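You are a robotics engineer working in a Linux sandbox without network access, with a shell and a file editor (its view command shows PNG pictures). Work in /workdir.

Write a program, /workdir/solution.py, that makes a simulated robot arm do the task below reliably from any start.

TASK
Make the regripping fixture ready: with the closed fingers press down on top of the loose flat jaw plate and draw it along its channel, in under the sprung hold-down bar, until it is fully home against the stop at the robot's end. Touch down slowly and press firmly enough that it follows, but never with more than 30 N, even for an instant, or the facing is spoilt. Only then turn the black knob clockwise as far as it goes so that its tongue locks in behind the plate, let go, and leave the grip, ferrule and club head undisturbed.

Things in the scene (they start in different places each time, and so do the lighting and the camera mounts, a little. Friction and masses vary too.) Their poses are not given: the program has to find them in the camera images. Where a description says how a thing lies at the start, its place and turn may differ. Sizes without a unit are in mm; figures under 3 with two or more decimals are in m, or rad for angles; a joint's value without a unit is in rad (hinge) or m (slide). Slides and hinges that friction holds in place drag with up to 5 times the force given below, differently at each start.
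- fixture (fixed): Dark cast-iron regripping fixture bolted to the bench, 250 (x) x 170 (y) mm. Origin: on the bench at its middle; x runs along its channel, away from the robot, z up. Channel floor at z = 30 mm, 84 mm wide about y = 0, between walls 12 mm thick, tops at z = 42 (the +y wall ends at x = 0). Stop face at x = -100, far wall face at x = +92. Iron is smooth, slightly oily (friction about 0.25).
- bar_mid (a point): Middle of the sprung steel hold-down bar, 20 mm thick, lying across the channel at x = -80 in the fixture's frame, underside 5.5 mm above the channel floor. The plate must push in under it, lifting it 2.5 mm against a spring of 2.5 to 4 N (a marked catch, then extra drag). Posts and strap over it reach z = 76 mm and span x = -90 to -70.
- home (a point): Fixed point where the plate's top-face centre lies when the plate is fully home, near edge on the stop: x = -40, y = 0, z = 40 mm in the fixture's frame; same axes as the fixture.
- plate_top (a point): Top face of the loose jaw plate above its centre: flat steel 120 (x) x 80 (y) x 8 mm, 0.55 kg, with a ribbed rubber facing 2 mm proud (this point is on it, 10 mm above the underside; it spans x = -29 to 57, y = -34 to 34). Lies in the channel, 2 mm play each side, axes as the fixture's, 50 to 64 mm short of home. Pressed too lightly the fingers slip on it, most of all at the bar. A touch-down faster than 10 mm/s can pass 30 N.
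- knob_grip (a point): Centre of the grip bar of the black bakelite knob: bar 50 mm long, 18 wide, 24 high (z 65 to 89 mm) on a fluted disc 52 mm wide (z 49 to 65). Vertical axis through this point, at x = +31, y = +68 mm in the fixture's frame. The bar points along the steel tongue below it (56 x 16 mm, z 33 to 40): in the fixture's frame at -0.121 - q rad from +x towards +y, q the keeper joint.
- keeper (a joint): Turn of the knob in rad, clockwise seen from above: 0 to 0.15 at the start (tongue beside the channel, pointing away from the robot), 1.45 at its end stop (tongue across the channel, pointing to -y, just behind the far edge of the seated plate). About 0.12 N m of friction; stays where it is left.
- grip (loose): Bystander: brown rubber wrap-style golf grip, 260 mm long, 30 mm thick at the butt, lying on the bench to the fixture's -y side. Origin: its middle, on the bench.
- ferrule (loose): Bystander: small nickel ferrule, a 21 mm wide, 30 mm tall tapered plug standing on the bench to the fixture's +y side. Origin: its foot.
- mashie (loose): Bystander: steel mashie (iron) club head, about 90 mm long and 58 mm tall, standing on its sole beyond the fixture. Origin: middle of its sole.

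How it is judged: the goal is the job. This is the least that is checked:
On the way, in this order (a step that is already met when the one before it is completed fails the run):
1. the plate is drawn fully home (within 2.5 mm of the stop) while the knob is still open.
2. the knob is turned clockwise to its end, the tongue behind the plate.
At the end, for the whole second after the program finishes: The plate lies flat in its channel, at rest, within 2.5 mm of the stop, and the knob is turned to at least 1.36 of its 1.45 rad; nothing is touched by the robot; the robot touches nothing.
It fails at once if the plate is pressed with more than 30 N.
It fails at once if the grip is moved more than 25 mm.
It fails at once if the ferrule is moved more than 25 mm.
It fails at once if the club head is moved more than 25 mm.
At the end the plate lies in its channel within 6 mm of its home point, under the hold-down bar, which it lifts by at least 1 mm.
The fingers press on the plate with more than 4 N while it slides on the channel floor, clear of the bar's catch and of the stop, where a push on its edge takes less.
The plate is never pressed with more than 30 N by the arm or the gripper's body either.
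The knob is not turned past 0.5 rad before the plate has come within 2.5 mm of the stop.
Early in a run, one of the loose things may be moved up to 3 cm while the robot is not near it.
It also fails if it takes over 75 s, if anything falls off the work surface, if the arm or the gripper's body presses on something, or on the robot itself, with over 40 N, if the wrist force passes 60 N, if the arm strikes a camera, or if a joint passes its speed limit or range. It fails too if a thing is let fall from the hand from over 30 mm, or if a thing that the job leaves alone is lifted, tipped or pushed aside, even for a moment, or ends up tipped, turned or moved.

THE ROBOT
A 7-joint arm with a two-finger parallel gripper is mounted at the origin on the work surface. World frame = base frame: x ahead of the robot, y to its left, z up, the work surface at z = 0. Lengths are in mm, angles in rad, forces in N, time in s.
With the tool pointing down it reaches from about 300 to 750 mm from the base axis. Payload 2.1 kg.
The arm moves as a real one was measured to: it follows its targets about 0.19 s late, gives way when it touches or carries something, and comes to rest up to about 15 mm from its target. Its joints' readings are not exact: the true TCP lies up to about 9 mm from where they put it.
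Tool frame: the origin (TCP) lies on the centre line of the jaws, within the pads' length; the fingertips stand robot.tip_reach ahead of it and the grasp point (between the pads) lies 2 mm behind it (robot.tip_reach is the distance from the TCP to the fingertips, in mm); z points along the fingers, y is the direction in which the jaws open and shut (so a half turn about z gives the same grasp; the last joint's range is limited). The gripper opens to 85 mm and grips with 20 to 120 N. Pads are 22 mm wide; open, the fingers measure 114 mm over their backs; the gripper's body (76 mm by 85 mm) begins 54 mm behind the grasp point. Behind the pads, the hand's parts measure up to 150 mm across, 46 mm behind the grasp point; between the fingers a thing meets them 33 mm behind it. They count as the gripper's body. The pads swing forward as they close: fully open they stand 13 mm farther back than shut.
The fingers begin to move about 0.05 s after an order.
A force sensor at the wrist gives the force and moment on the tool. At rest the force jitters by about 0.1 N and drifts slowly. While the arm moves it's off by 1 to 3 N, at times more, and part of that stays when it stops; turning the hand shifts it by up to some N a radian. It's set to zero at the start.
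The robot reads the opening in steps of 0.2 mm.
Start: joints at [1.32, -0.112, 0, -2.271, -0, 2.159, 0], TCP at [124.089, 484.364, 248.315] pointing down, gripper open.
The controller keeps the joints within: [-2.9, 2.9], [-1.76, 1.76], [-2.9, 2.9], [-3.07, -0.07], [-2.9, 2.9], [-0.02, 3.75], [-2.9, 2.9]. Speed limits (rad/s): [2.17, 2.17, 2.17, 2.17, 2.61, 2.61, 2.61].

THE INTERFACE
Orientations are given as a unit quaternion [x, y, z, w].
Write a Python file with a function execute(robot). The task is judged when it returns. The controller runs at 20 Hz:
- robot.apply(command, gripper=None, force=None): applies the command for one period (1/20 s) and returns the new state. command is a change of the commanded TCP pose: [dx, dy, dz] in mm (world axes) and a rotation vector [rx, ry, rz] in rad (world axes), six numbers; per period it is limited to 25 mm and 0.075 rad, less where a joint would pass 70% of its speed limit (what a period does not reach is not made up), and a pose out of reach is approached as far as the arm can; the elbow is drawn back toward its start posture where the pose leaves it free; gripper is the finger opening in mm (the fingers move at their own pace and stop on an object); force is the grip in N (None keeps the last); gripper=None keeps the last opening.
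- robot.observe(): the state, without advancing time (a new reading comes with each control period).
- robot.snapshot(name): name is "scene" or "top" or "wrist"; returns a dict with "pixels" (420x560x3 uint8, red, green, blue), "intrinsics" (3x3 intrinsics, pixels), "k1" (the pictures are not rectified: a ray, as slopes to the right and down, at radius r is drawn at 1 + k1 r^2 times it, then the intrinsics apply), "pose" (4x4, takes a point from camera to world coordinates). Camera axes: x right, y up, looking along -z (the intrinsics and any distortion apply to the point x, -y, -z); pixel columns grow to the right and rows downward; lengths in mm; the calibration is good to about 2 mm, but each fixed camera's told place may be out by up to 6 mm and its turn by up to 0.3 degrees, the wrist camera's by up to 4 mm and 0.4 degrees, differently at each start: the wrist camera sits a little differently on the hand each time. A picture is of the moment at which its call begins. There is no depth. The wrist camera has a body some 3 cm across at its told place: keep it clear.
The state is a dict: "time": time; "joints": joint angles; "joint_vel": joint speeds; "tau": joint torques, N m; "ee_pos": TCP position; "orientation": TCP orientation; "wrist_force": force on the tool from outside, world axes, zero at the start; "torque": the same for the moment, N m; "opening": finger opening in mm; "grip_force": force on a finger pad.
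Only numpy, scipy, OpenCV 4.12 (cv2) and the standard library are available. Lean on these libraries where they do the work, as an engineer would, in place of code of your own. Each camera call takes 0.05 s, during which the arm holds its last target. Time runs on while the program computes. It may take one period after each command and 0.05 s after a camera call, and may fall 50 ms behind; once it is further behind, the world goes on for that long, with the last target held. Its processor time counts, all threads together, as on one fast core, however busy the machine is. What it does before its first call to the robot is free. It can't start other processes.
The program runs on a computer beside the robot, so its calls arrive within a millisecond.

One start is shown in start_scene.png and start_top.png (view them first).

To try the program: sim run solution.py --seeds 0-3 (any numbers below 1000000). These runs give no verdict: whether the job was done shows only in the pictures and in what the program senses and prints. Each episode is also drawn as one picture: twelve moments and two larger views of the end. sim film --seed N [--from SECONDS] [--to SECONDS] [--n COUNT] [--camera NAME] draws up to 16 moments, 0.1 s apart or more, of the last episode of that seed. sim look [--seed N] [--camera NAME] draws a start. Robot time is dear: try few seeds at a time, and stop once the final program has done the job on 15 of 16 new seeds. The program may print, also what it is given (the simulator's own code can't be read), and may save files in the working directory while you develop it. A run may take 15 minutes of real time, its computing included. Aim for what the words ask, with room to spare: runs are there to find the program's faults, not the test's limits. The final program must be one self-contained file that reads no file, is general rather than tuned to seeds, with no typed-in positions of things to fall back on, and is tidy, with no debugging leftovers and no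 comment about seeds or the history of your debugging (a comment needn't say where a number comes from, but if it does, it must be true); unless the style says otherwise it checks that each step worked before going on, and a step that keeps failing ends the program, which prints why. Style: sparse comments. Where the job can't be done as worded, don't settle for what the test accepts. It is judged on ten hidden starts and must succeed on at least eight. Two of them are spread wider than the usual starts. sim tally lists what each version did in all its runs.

View /workdir/start_scene.png

View /workdir/start_top.png

```bash
cd /workdir; ls -la; sim --help; sim run --help; sim look --help; sim film --help; nproc; python3 -V
```

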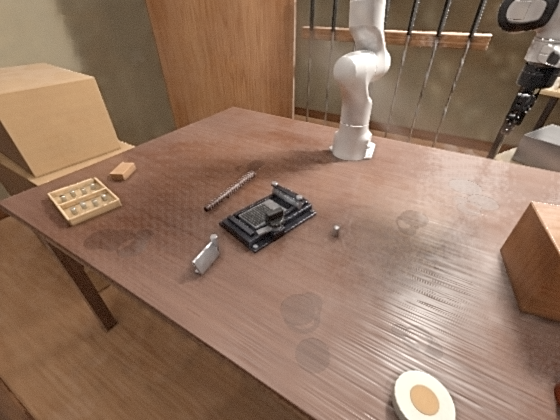

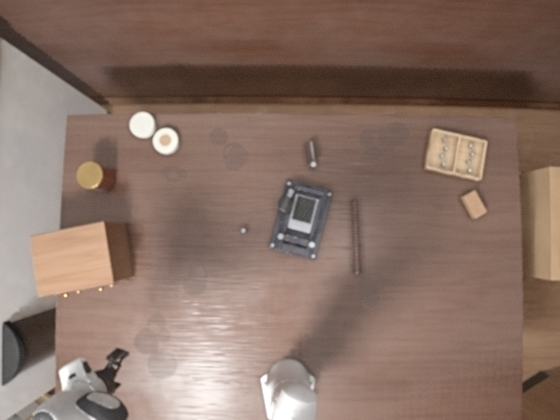

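```text
total 636
drwxr-xr-x  3 agent agent   4096 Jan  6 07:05 .
drwxr-xr-x 23 root  root    4096 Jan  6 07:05 ..
drwxr-xr-x  2 agent agent   4096 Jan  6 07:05 pics
-rw-r--r--  1 agent agent 352998 Jan  1  1970 start_scene.png
-rw-r--r--  1 agent agent 278945 Jan  1  1970 start_top.png
usage: sim [-h] {run,look,film,tally} ...

positional arguments:
  {run,look,film,tally}

options:
  -h, --help            show this help message and exit
usage: sim run [-h] [--seeds SEEDS] [--film] program

positional arguments:
  program

options:
  -h, --help     show this help message and exit
  --seeds SEEDS
  --film
usage: sim look [-h] [--seed SEED] [--camera CAMERA]

options:
  -h, --help       show this help message and exit
  --seed SEED
  --camera CAMERA
usage: sim film [-h] [--seed SEED] [--from START] [--to STOP] [--n N]
                [--camera CAMERA]

options:
  -h, --help       show this help message and exit
  --seed SEED
  --from START
  --to STOP
  --n N
  --camera CAMERA
4
Python 3.13.15
```

```bash
cd /workdir; mkdir -p d; cat > p0.py <<'E'
import numpy as np, cv2, pickle,time
def execute(robot):
    s=robot.observe(); print(s, robot.tip_reach)
    print([a for a in dir(robot) if not a.startswith('_')])
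    o={}
    for n in ['scene','top','wrist']:
        p=robot.snapshot(n); o[n]=p
        print(n,p['intrinsics'],p['k1'],np.round(p['pose'],3))
    pickle.dump(o,open('d/start_%d.pkl'%(time.time()*1000),'wb'))
E
sim run p0.py --seeds 0; ls d pics; for s in 1 2 3; do sim look --seed $s --camera top; done
```

```text
seed 0: ran (1.45 s)
  peaks (forces smoothed over 0.04 s; joint_speed as a share of its limit): {'wrist_N': 0.03, 'joint_speed': 0.0}
  printed:
    {'time': 0.0, 'joints': array([ 1.31999022e+00, -1.07536095e-01,  1.85512657e-05, -2.27093275e+00,
           -7.74994559e-07,  2.15896737e+00,  1.83415834e-05]), 'joint_vel': array([-0.00389842, -0.00160468, -0.0032448 ,  0.00039793,  0.00213373,
            0.00618033,  0.00036281]), 'tau': array([ -0.0339446 , -26.86038093,  -0.10058133,  22.81645471,
             0.57736338,   2.55517456,   0.07082651]), 'ee_pos': array([123.97027457, 483.91531407, 246.20348797]), 'orientation': array([ 0.78999313,  0.6131117 , -0.00174872,  0.0013589 ]), 'wrist_force': array([0., 0., 0.]), 'torque': array([-0.00319948, -0.00206954, -0.00481252]), 'grip_force': 0.0, 'opening': 85.43999999999998} 17.0
    ['IKError', 'apply', 'observe', 'snapshot', 'tip_reach']
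    scene [[286.05149111   0.         282.72250072]
     [  0.         286.05149111 213.73595622]
     [  0.           0.           1.        ]] 0.02094660023469595 [[-5.26000e-01 -5.56000e-01  6.44000e-01  1.08565e+03]
     [ 8.50000e-01 -3.51000e-01  3.92000e-01  3.43502e+02]
     [ 8.00000e-03  7.54000e-01  6.57000e-01  5.74298e+02]
     [ 0.00000e+00  0.00000e+00  0.00000e+00  1.00000e+00]]
    top [[348.07095939   0.         280.17055563]
     [  0.         348.07095939 204.50009609]
     [  0.           0.           1.        ]] -0.06785199212874635 [[-7.000000e-03  9.970000e-01 -7.800000e-02  5.124900e+02]
     [-1.000000e+00 -7.000000e-03  3.000000e-03  2.893000e+01]
     [ 2.000000e-03  7.800000e-02  9.970000e-01  1.211907e+03]
     [ 0.000000e+00  0.000000e+00  0.000000e+00  1.000000e+00]]
    wrist [[433.38162319   0.         283.13539635]
     [  0.         433.38162319 212.9134755 ]
     [  0.           0.           1.        ]] 0.004923104765714987 [[-9.69000e-01 -2.37000e-01 -7.60000e-02  1.17543e+02]
     [ 2.49000e-01 -9.24000e-01 -2.90000e-01  4.05745e+02]
     [-2.00000e-03 -3.00000e-01  9.54000e-01  3.72423e+02]
     [ 0.00000e+00  0.00000e+00  0.00000e+00  1.00000e+00]]
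1 run
d:
start_1799219148838.pkl

pics:
picture: /workdir/pics/look_1.png
picture: /workdir/pics/look_2.png
picture: /workdir/pics/look_3.png
```

```bash
cd /workdir; for s in 4 5 6; do sim look --seed $s --camera top; done; ls pics; python3 -c "
import cv2,numpy as np
I=[cv2.imread(f'pics/look_{i}.png') for i in range(1,7)]
print(I[0].shape)
I=[cv2.resize(i,(560,420)) for i in I]
cv2.imwrite('d/m.png',np.vstack([np.hstack(I[:3]),np.hstack(I[3:])]))"
```

View /workdir/d/m.png

```text
picture: /workdir/pics/look_4.png
picture: /workdir/pics/look_5.png
picture: /workdir/pics/look_6.png
look_1.png
look_2.png
look_3.png
look_4.png
look_5.png
look_6.png
(420, 560, 3)
```

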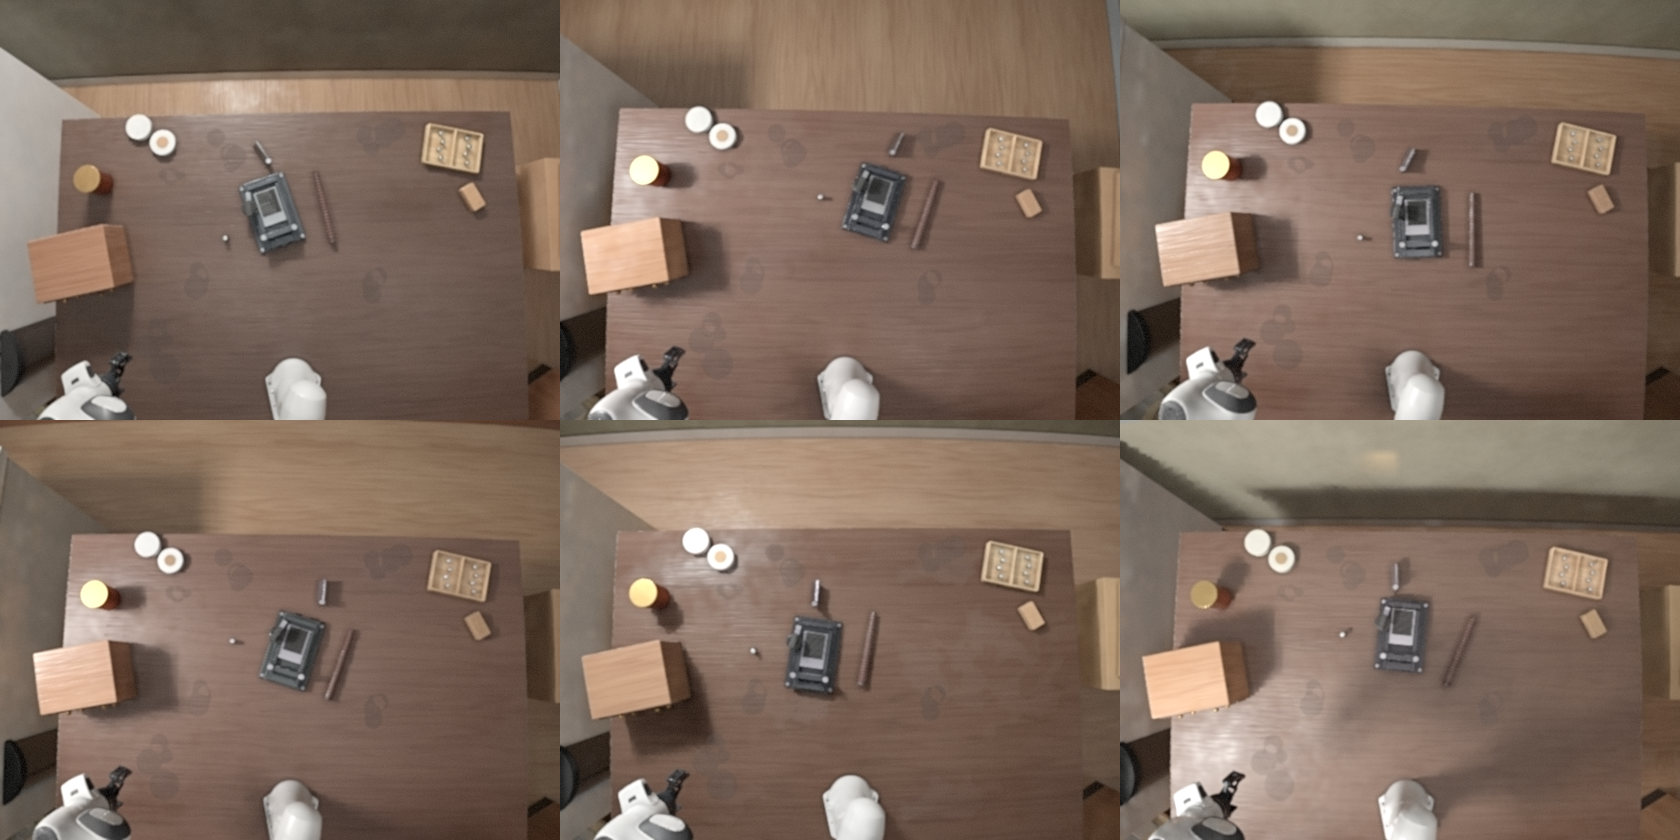

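```bash
cd /workdir; cat > p1.py <<'E'
import numpy as np, cv2, pickle,time
from scipy.spatial.transform import Rotation as Rot
def project(shot, pts):
    T=shot['pose']; c=(np.asarray(pts,float)-T[:3,3])@T[:3,:3]
    xy=np.stack([c[...,0],-c[...,1]],-1)/-c[...,2:]
    xy=xy*(1+shot['k1']*(xy**2).sum(-1,keepdims=True))
    K=shot['intrinsics']
    return xy*[K[0,0],K[1,1]]+K[:2,2]
def coarse(shot):
    st=4.;xs=np.arange(250,860,st);ys=np.arange(-400,400,st)
    X,Y=np.meshgrid(xs,ys)
    uv=project(shot,np.stack([X,Y,X*0+30],-1)).astype(np.float32)
    im=cv2.remap(shot['pixels'],uv,None,cv2.INTER_LINEAR).astype(np.float32)
    f=(im[...,2]-im[...,0])/(im.sum(-1)+30)
    f-=np.median(f)
    g=np.arange(-45,46)*st;A,B=np.meshgrid(g,g);best=[]
    for a in np.arange(-.9,.91,.04):
        u=A*np.cos(a)+B*np.sin(a);v=-A*np.sin(a)+B*np.cos(a)
        d=np.maximum(abs(u)-125,abs(v)-85)
        i=(d<0)&(d>-30);o=(d>4)&(d<28)
        r=cv2.filter2D(f,-1,(i/i.sum()-o/o.sum()).astype(np.float32))
        _,m,_,l=cv2.minMaxLoc(r);best.append((m,xs[l[0]],ys[l[1]],a))
    return max(best)
def down(y): return Rot.from_euler('z',y)*Rot.from_euler('x',np.pi)
def execute(robot):
    top=robot.snapshot('top'); sc=robot.snapshot('scene')
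    m,x,y,a=coarse(top);print(m,x,y,a)
    s=robot.observe();cp=s['ee_pos'].copy();cr=Rot.from_quat(s['orientation'])
    o={'top':top,'scene':sc,'c':(x,y,a),'w':[],'log':[]}
    def go(p,yaw,T,g):
        nonlocal cp,cr
        n=int(T*20);dp=p-cp;dr=(down(yaw)*cr.inv()).as_rotvec()
        u=np.linspace(0,1,n+1);w=np.diff(u**3*(10-15*u+6*u*u))
        for k in w: o['log'].append(robot.apply(np.r_[dp*k,dr*k],g))
        cp=p;cr=down(yaw)
        for k in range(16): s=robot.apply(np.zeros(6));o['log'].append(s)
        print(s['time'],np.round(s['ee_pos']-cp,1),np.round((Rot.from_quat(s['orientation'])*cr.inv()).as_rotvec(),3),np.round(s['wrist_force'],1))
        o['w'].append((robot.snapshot('wrist'),s))
    R=Rot.from_euler('z',a)
    P=lambda *v:R.apply(v)+[x,y,0]
    go(P(0,0,220),a,3.5,85)
    go(P(0,0,150),a,1.5,85)
    go(P(0,30,150),a-1.57,2.5,85)
    go(P(30,0,120),a,2.5,0)
    pickle.dump(o,open('d/w_%d_%d.pkl'%(x,y),'wb'))
E
sim run p1.py --seeds 0-2; python3 -c "
import cv2,numpy as np,pickle,glob
R=[np.hstack([w[0]['pixels'][...,::-1] for w in pickle.load(open(f,'rb'))['w']]) for f in sorted(glob.glob('d/w_*'))]
cv2.imwrite('d/m.png',np.vstack(R))"
```

View /workdir/d/m.png

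```text
seed 0: ran (14.8 s)
  peaks (forces smoothed over 0.04 s; joint_speed as a share of its limit): {'wrist_N': 0.65, 'joint_speed': 0.45}
  printed:
    0.10716672986745834 622.0 -28.0 -0.3399999999999995
    4.4 [-0.5  1.6 -4.2] [ 0.003 -0.013  0.008] [ 1.1 -2.1 -0.1]
    6.75 [-2.2  1.7 -0.8] [0.006 0.015 0.006] [ 1.5 -2.   0.1]
    10.1 [-5.9  0.1 -1.6] [-0.008  0.011  0.011] [-0.8 -3.6  0.1]
    13.45 [-7.6  2.2  0.2] [-0.001  0.015 -0.013] [ 1.2 -1.9  0.2]
seed 1: ran (14.85 s, 0.05 s of it while the program computed)
  peaks (forces smoothed over 0.04 s; joint_speed as a share of its limit): {'wrist_N': 0.55, 'joint_speed': 0.46}
  printed:
    0.07976572215557098 578.0 72.0 0.3400000000000011
    4.45 [-0.9 -0.6 -3.2] [-0.006 -0.015 -0.002] [-1.3 -0.1 -0.1]
    6.8 [-2.1  0.5 -0.2] [-0.001  0.015 -0.001] [-1.2  0.  -0.2]
    10.15 [ 0.2  1.1 -3.1] [-0.004  0.021  0.007] [-1.7  1.3  0.2]
    13.5 [-7.4  0.8  0.3] [ 0.001  0.014 -0.015] [-1.2 -0.1  0.1]
seed 2: ran (14.85 s, 0.05 s of it while the program computed)
  peaks (forces smoothed over 0.04 s; joint_speed as a share of its limit): {'wrist_N': 0.69, 'joint_speed': 0.45}
  printed:
    0.10095086693763733 622.0 -92.0 -0.2999999999999995
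    4.45 [ 0.   1.9 -4.6] [ 0.004 -0.013  0.008] [-0.4 -0.2  0.3]
    6.8 [-2.  2. -1.] [0.007 0.014 0.007] [-0.4 -0.2 -0. ]
    10.15 [-6.7  1.  -1.4] [-0.006  0.015  0.01 ] [-0.7  0.1 -0.1]
    13.5 [-7.4  3.   0.2] [ 0.001  0.014 -0.012] [-0.6 -0.3  0.1]
seed 0 drawn, picture: /workdir/pics/film_4_0.png
seed 1 drawn, picture: /workdir/pics/film_4_1.png
seed 2 drawn, picture: /workdir/pics/film_4_2.png
3 run
```

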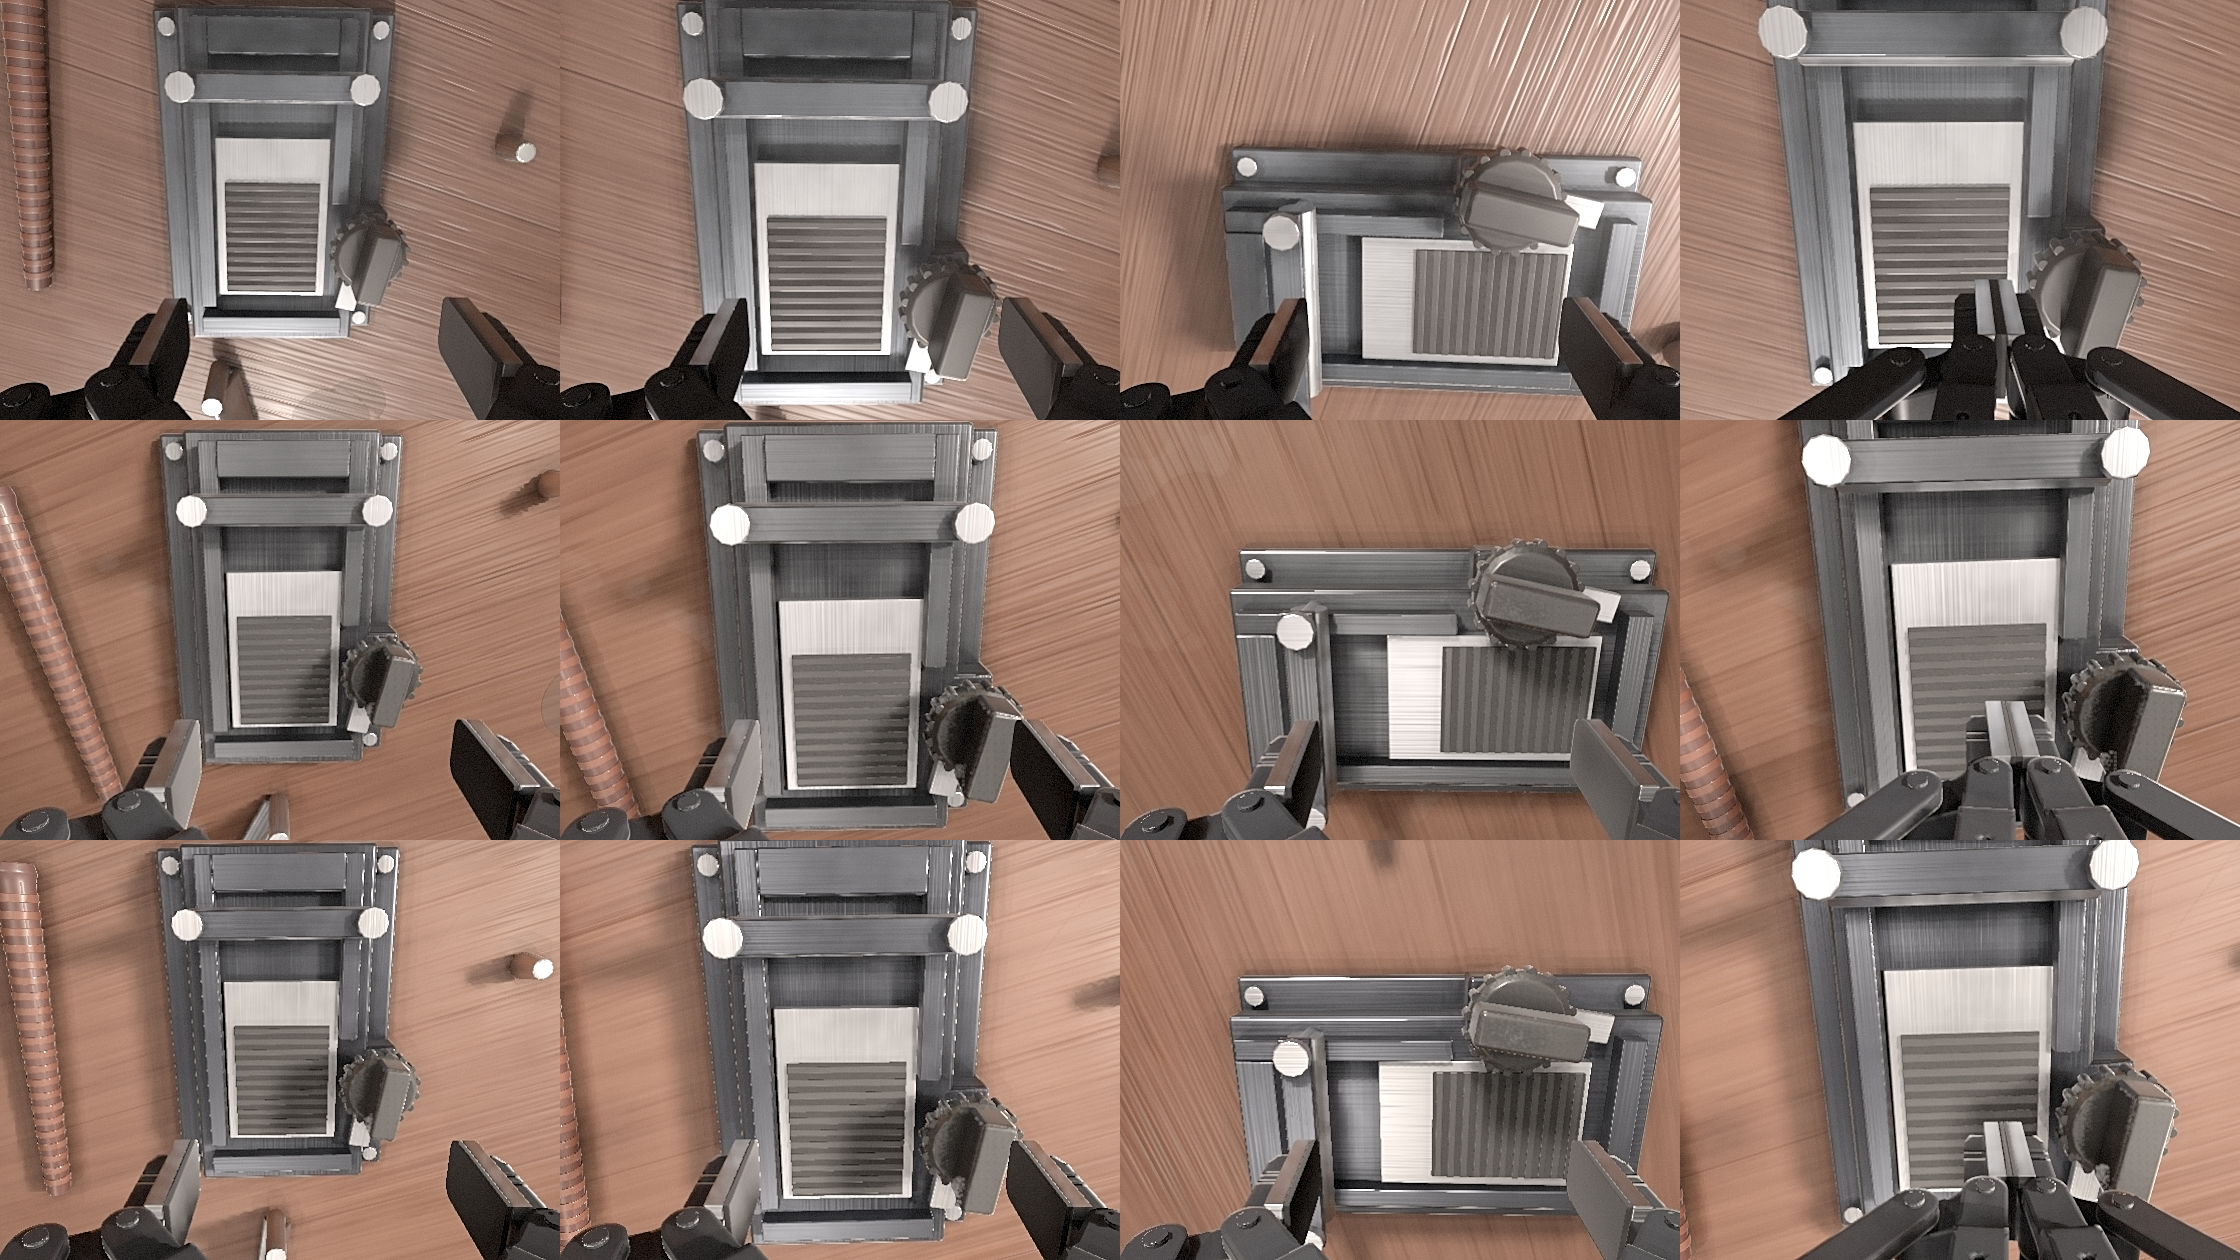

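```bash
cd /workdir; cat > v.py <<'E'
import cv2,numpy as np,pickle,glob
from p1 import *
F=sorted(glob.glob('d/w_*'));print(F)
R=[]
for f in F:
    o=pickle.load(open(f,'rb'))
    R.append(np.hstack([cv2.resize(o['w'][k][0]['pixels'][:,100:480,::-1],None,fx=2,fy=2,interpolation=cv2.INTER_CUBIC) for k in (0,)]))
    for w,s in o['w']:
        Rt=Rot.from_quat(s['orientation']).as_matrix()
        print(np.round(Rt.T@(w['pose'][:3,3]-s['ee_pos']),2),np.round(Rot.from_matrix(Rt.T@w['pose'][:3,:3]).as_rotvec(),4), s['opening'])
    print(w['intrinsics'].ravel(),w['k1'])
cv2.imwrite('d/m.png',np.hstack(R))
E
python3 v.py
```

View /workdir/d/m.png

View /workdir/pics/film_4_0.png

```text
['d/w_578_72.pkl', 'd/w_622_-28.pkl', 'd/w_622_-92.pkl']
[ -77.88   13.15 -125.87] [ 2.0543 -2.0537 -0.3185] 85.08399999999999
[ -77.88   13.17 -125.87] [ 2.0544 -2.0537 -0.3185] 85.08399999999999
[ -77.88   13.17 -125.87] [ 2.0543 -2.0537 -0.3185] 85.08399999999999
[ -77.88   13.18 -125.88] [ 2.0544 -2.0537 -0.3185] 0.0
[433.38162319   0.         283.13539635   0.         433.38162319
 212.9134755    0.           0.           1.        ] 0.004923104765714987
[ -77.88   13.16 -125.88] [ 2.0543 -2.0537 -0.3185] 85.08399999999999
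[ -77.88   13.16 -125.88] [ 2.0543 -2.0537 -0.3186] 85.08399999999999
[ -77.88   13.17 -125.87] [ 2.0543 -2.0537 -0.3185] 85.08399999999999
[ -77.88   13.17 -125.89] [ 2.0543 -2.0537 -0.3185] 0.0
[433.38162319   0.         283.13539635   0.         433.38162319
 212.9134755    0.           0.           1.        ] 0.004923104765714987
[ -77.88   13.18 -125.87] [ 2.0544 -2.0537 -0.3185] 85.08399999999999
[ -77.88   13.16 -125.88] [ 2.0543 -2.0537 -0.3185] 85.08399999999999
[ -77.87   13.17 -125.88] [ 2.0543 -2.0537 -0.3185] 85.08399999999999
[ -77.89   13.16 -125.88] [ 2.0543 -2.0537 -0.3185] 0.0
[433.38162319   0.         283.13539635   0.         433.38162319
 212.9134755    0.           0.           1.        ] 0.004923104765714987
```

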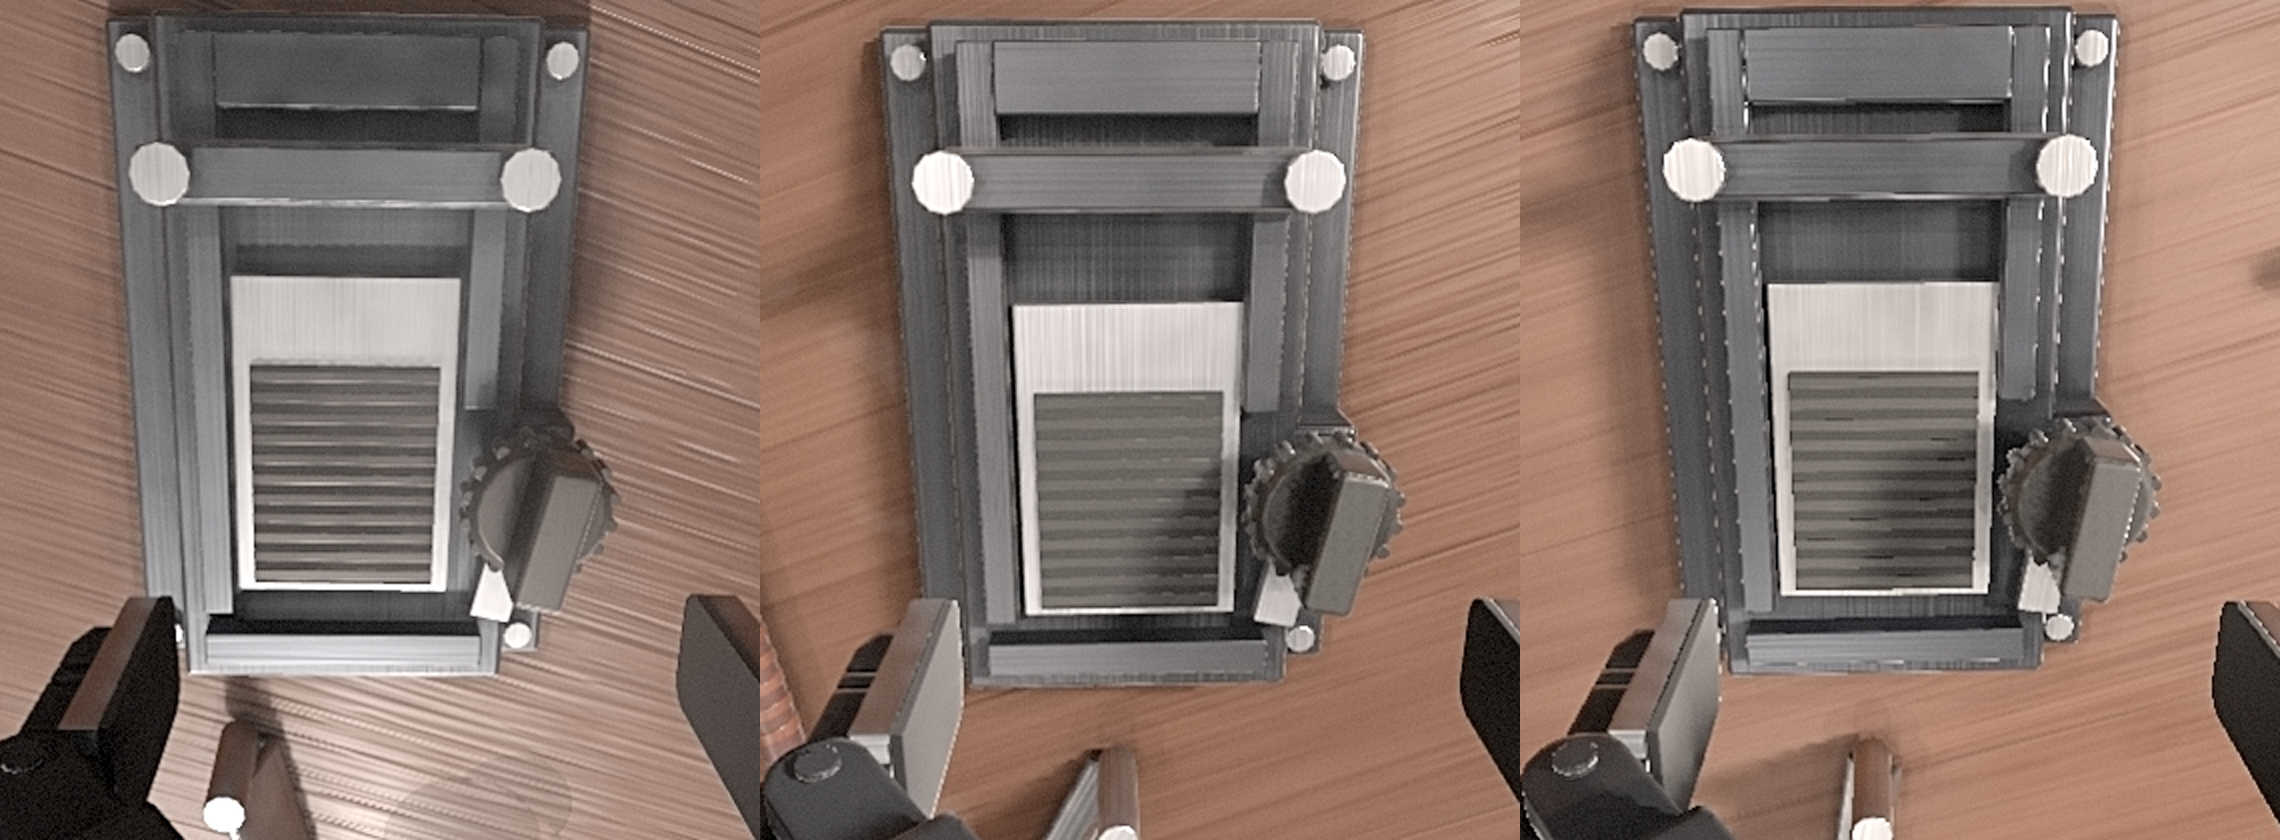

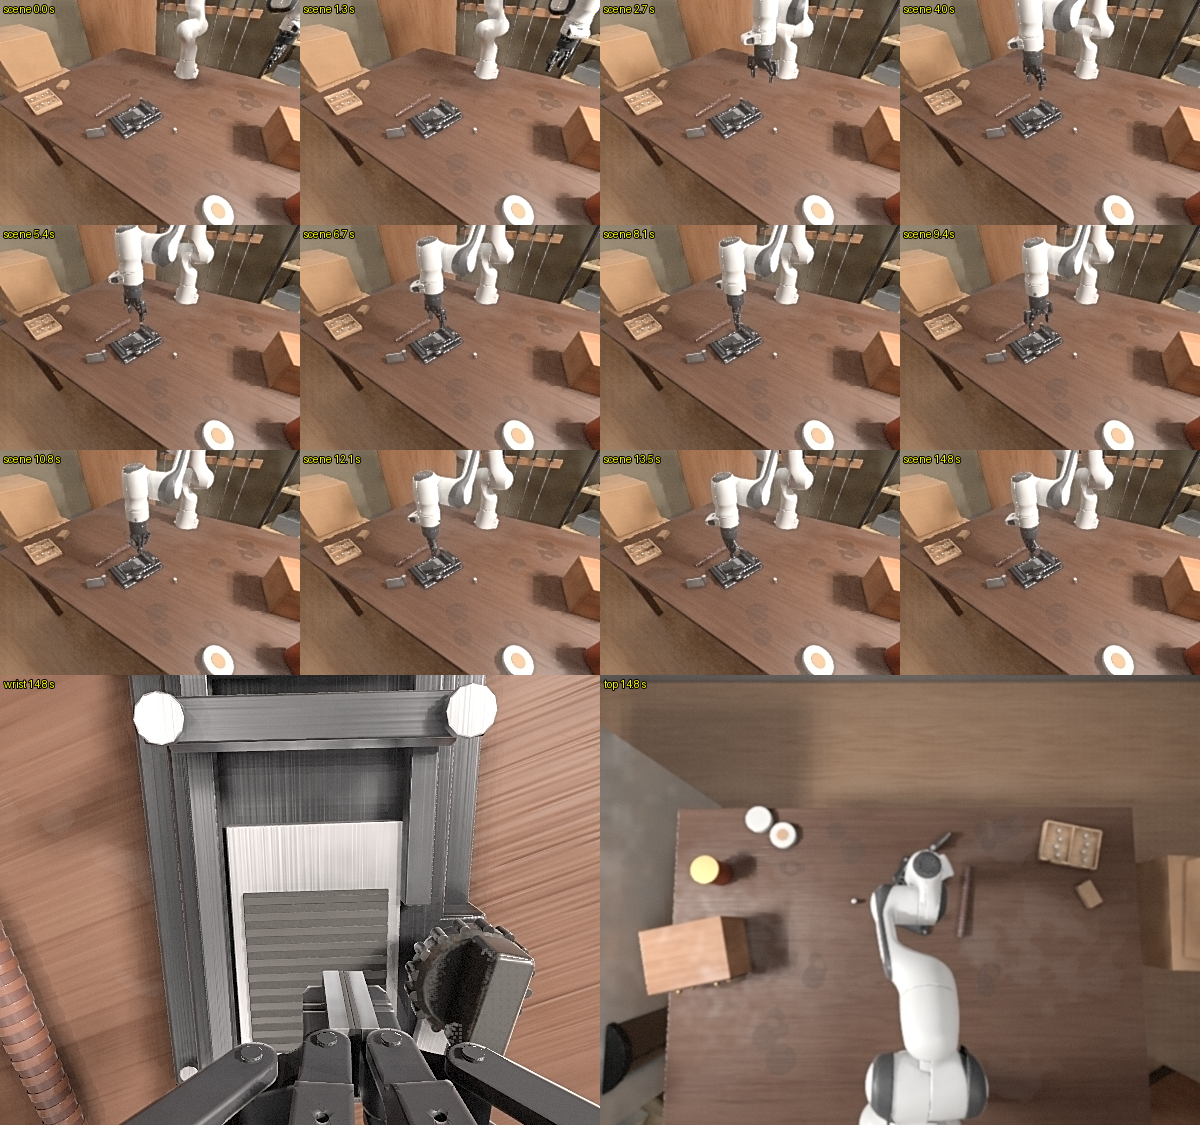

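```bash
cd /workdir; cat > v2.py <<'E'
import cv2,numpy as np,pickle,glob
from p1 import *
from scipy.optimize import least_squares
from scipy.ndimage import map_coordinates
F=sorted(glob.glob('d/w_*'))
def rect(shot,c,z,st=.5):
    g=np.arange(-150,150,st);h=np.arange(-110,110,st);Y,X=np.meshgrid(h,g)
    P=Rot.from_euler('z',c[2]).apply(np.stack([X,Y,X*0+z],-1).reshape(-1,3))+[c[0],c[1],0]
    uv=project(shot,P).reshape(*X.shape,2).astype(np.float32)
    return cv2.remap(shot['pixels'],uv,None,cv2.INTER_LINEAR)
rows=[]
for f in F[:2]:
    o=pickle.load(open(f,'rb'))
    rows.append(np.hstack([rect(o['w'][k][0],o['c'],z) for k,z in((0,76),(0,38),(0,15),(1,15),(2,15))]))
    for k,z in((0,76),(1,76),(0,15),(1,15),(2,15),(0,20),(1,20),(2,20)):
        im=rect(o['w'][k][0],o['c'],z).min(-1)
        n,l,s,c=cv2.connectedComponentsWithStats((im>165).astype(np.uint8))
        print(k,z,[(round(c[i,1]/2-150,1),round(c[i,0]/2-110,1),round((s[i,4]/np.pi)**.5/2,1)) for i in range(1,n) if s[i,4]>250 and .75<s[i,2]/s[i,3]<1.3 and s[i,4]>.65*s[i,2]*s[i,3]].__repr__().replace('np.float64',''))
cv2.imwrite('d/m.png',np.vstack(rows)[...,::-1])
E
python3 v2.py
```

View /workdir/d/m.png

```text
0 76 [((-70.3), (-76.5), (8.7)), ((-68.5), (33.0), (8.7)), ((86.2), (37.6), (5.6))]
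1 76 [((-70.4), (-74.8), (8.8)), ((-68.8), (35.0), (8.7))]
0 15 [((-105.8), (52.2), (5.4)), ((-68.0), (-91.3), (10.7)), ((-65.7), (43.3), (10.6)), ((124.4), (48.9), (6.8))]
1 15 [((-106.1), (54.1), (5.5)), ((-68.1), (-93.7), (11.4)), ((-66.0), (49.4), (11.4))]
2 15 [((-111.3), (55.0), (5.7)), ((-93.9), (12.2), (11.4))]
0 20 [((-105.4), (51.2), (5.3)), ((-68.2), (-90.1), (10.5)), ((-66.0), (42.5), (10.5)), ((121.3), (48.0), (6.7))]
1 20 [((-108.1), (-94.5), (5.2)), ((-105.5), (52.9), (5.3)), ((-68.2), (-92.1), (11.2)), ((-66.3), (48.2), (11.2))]
2 20 [((-109.4), (56.0), (5.6)), ((-92.3), (14.1), (11.2))]
0 76 [((-101.0), (47.8), (4.6)), ((-68.6), (43.7), (8.9)), ((-67.5), (-65.8), (8.8)), ((72.4), (41.5), (7.7))]
1 76 [((-68.4), (-63.9), (8.9))]
0 15 [((-105.9), (61.9), (5.7)), ((-104.6), (-88.6), (4.9)), ((-66.0), (56.9), (10.9)), ((-64.7), (-77.9), (10.9)), ((107.5), (54.2), (9.5)), ((123.6), (65.2), (5.4))]
1 15 [((-105.5), (-86.6), (5.1)), ((-65.3), (-79.5), (11.5))]
2 15 [((-109.5), (61.2), (5.5)), ((120.4), (63.1), (5.8))]
0 20 [((-105.5), (60.7), (5.6)), ((-104.2), (-87.4), (4.9)), ((-66.2), (55.8), (10.7)), ((-64.9), (-76.9), (10.7)), ((104.7), (53.2), (9.4))]
1 20 [((-106.5), (62.6), (5.5)), ((-105.0), (-85.2), (5.0)), ((-65.6), (-78.2), (11.3))]
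2 20 [((-107.8), (62.0), (5.4)), ((117.8), (64.1), (5.7))]
```

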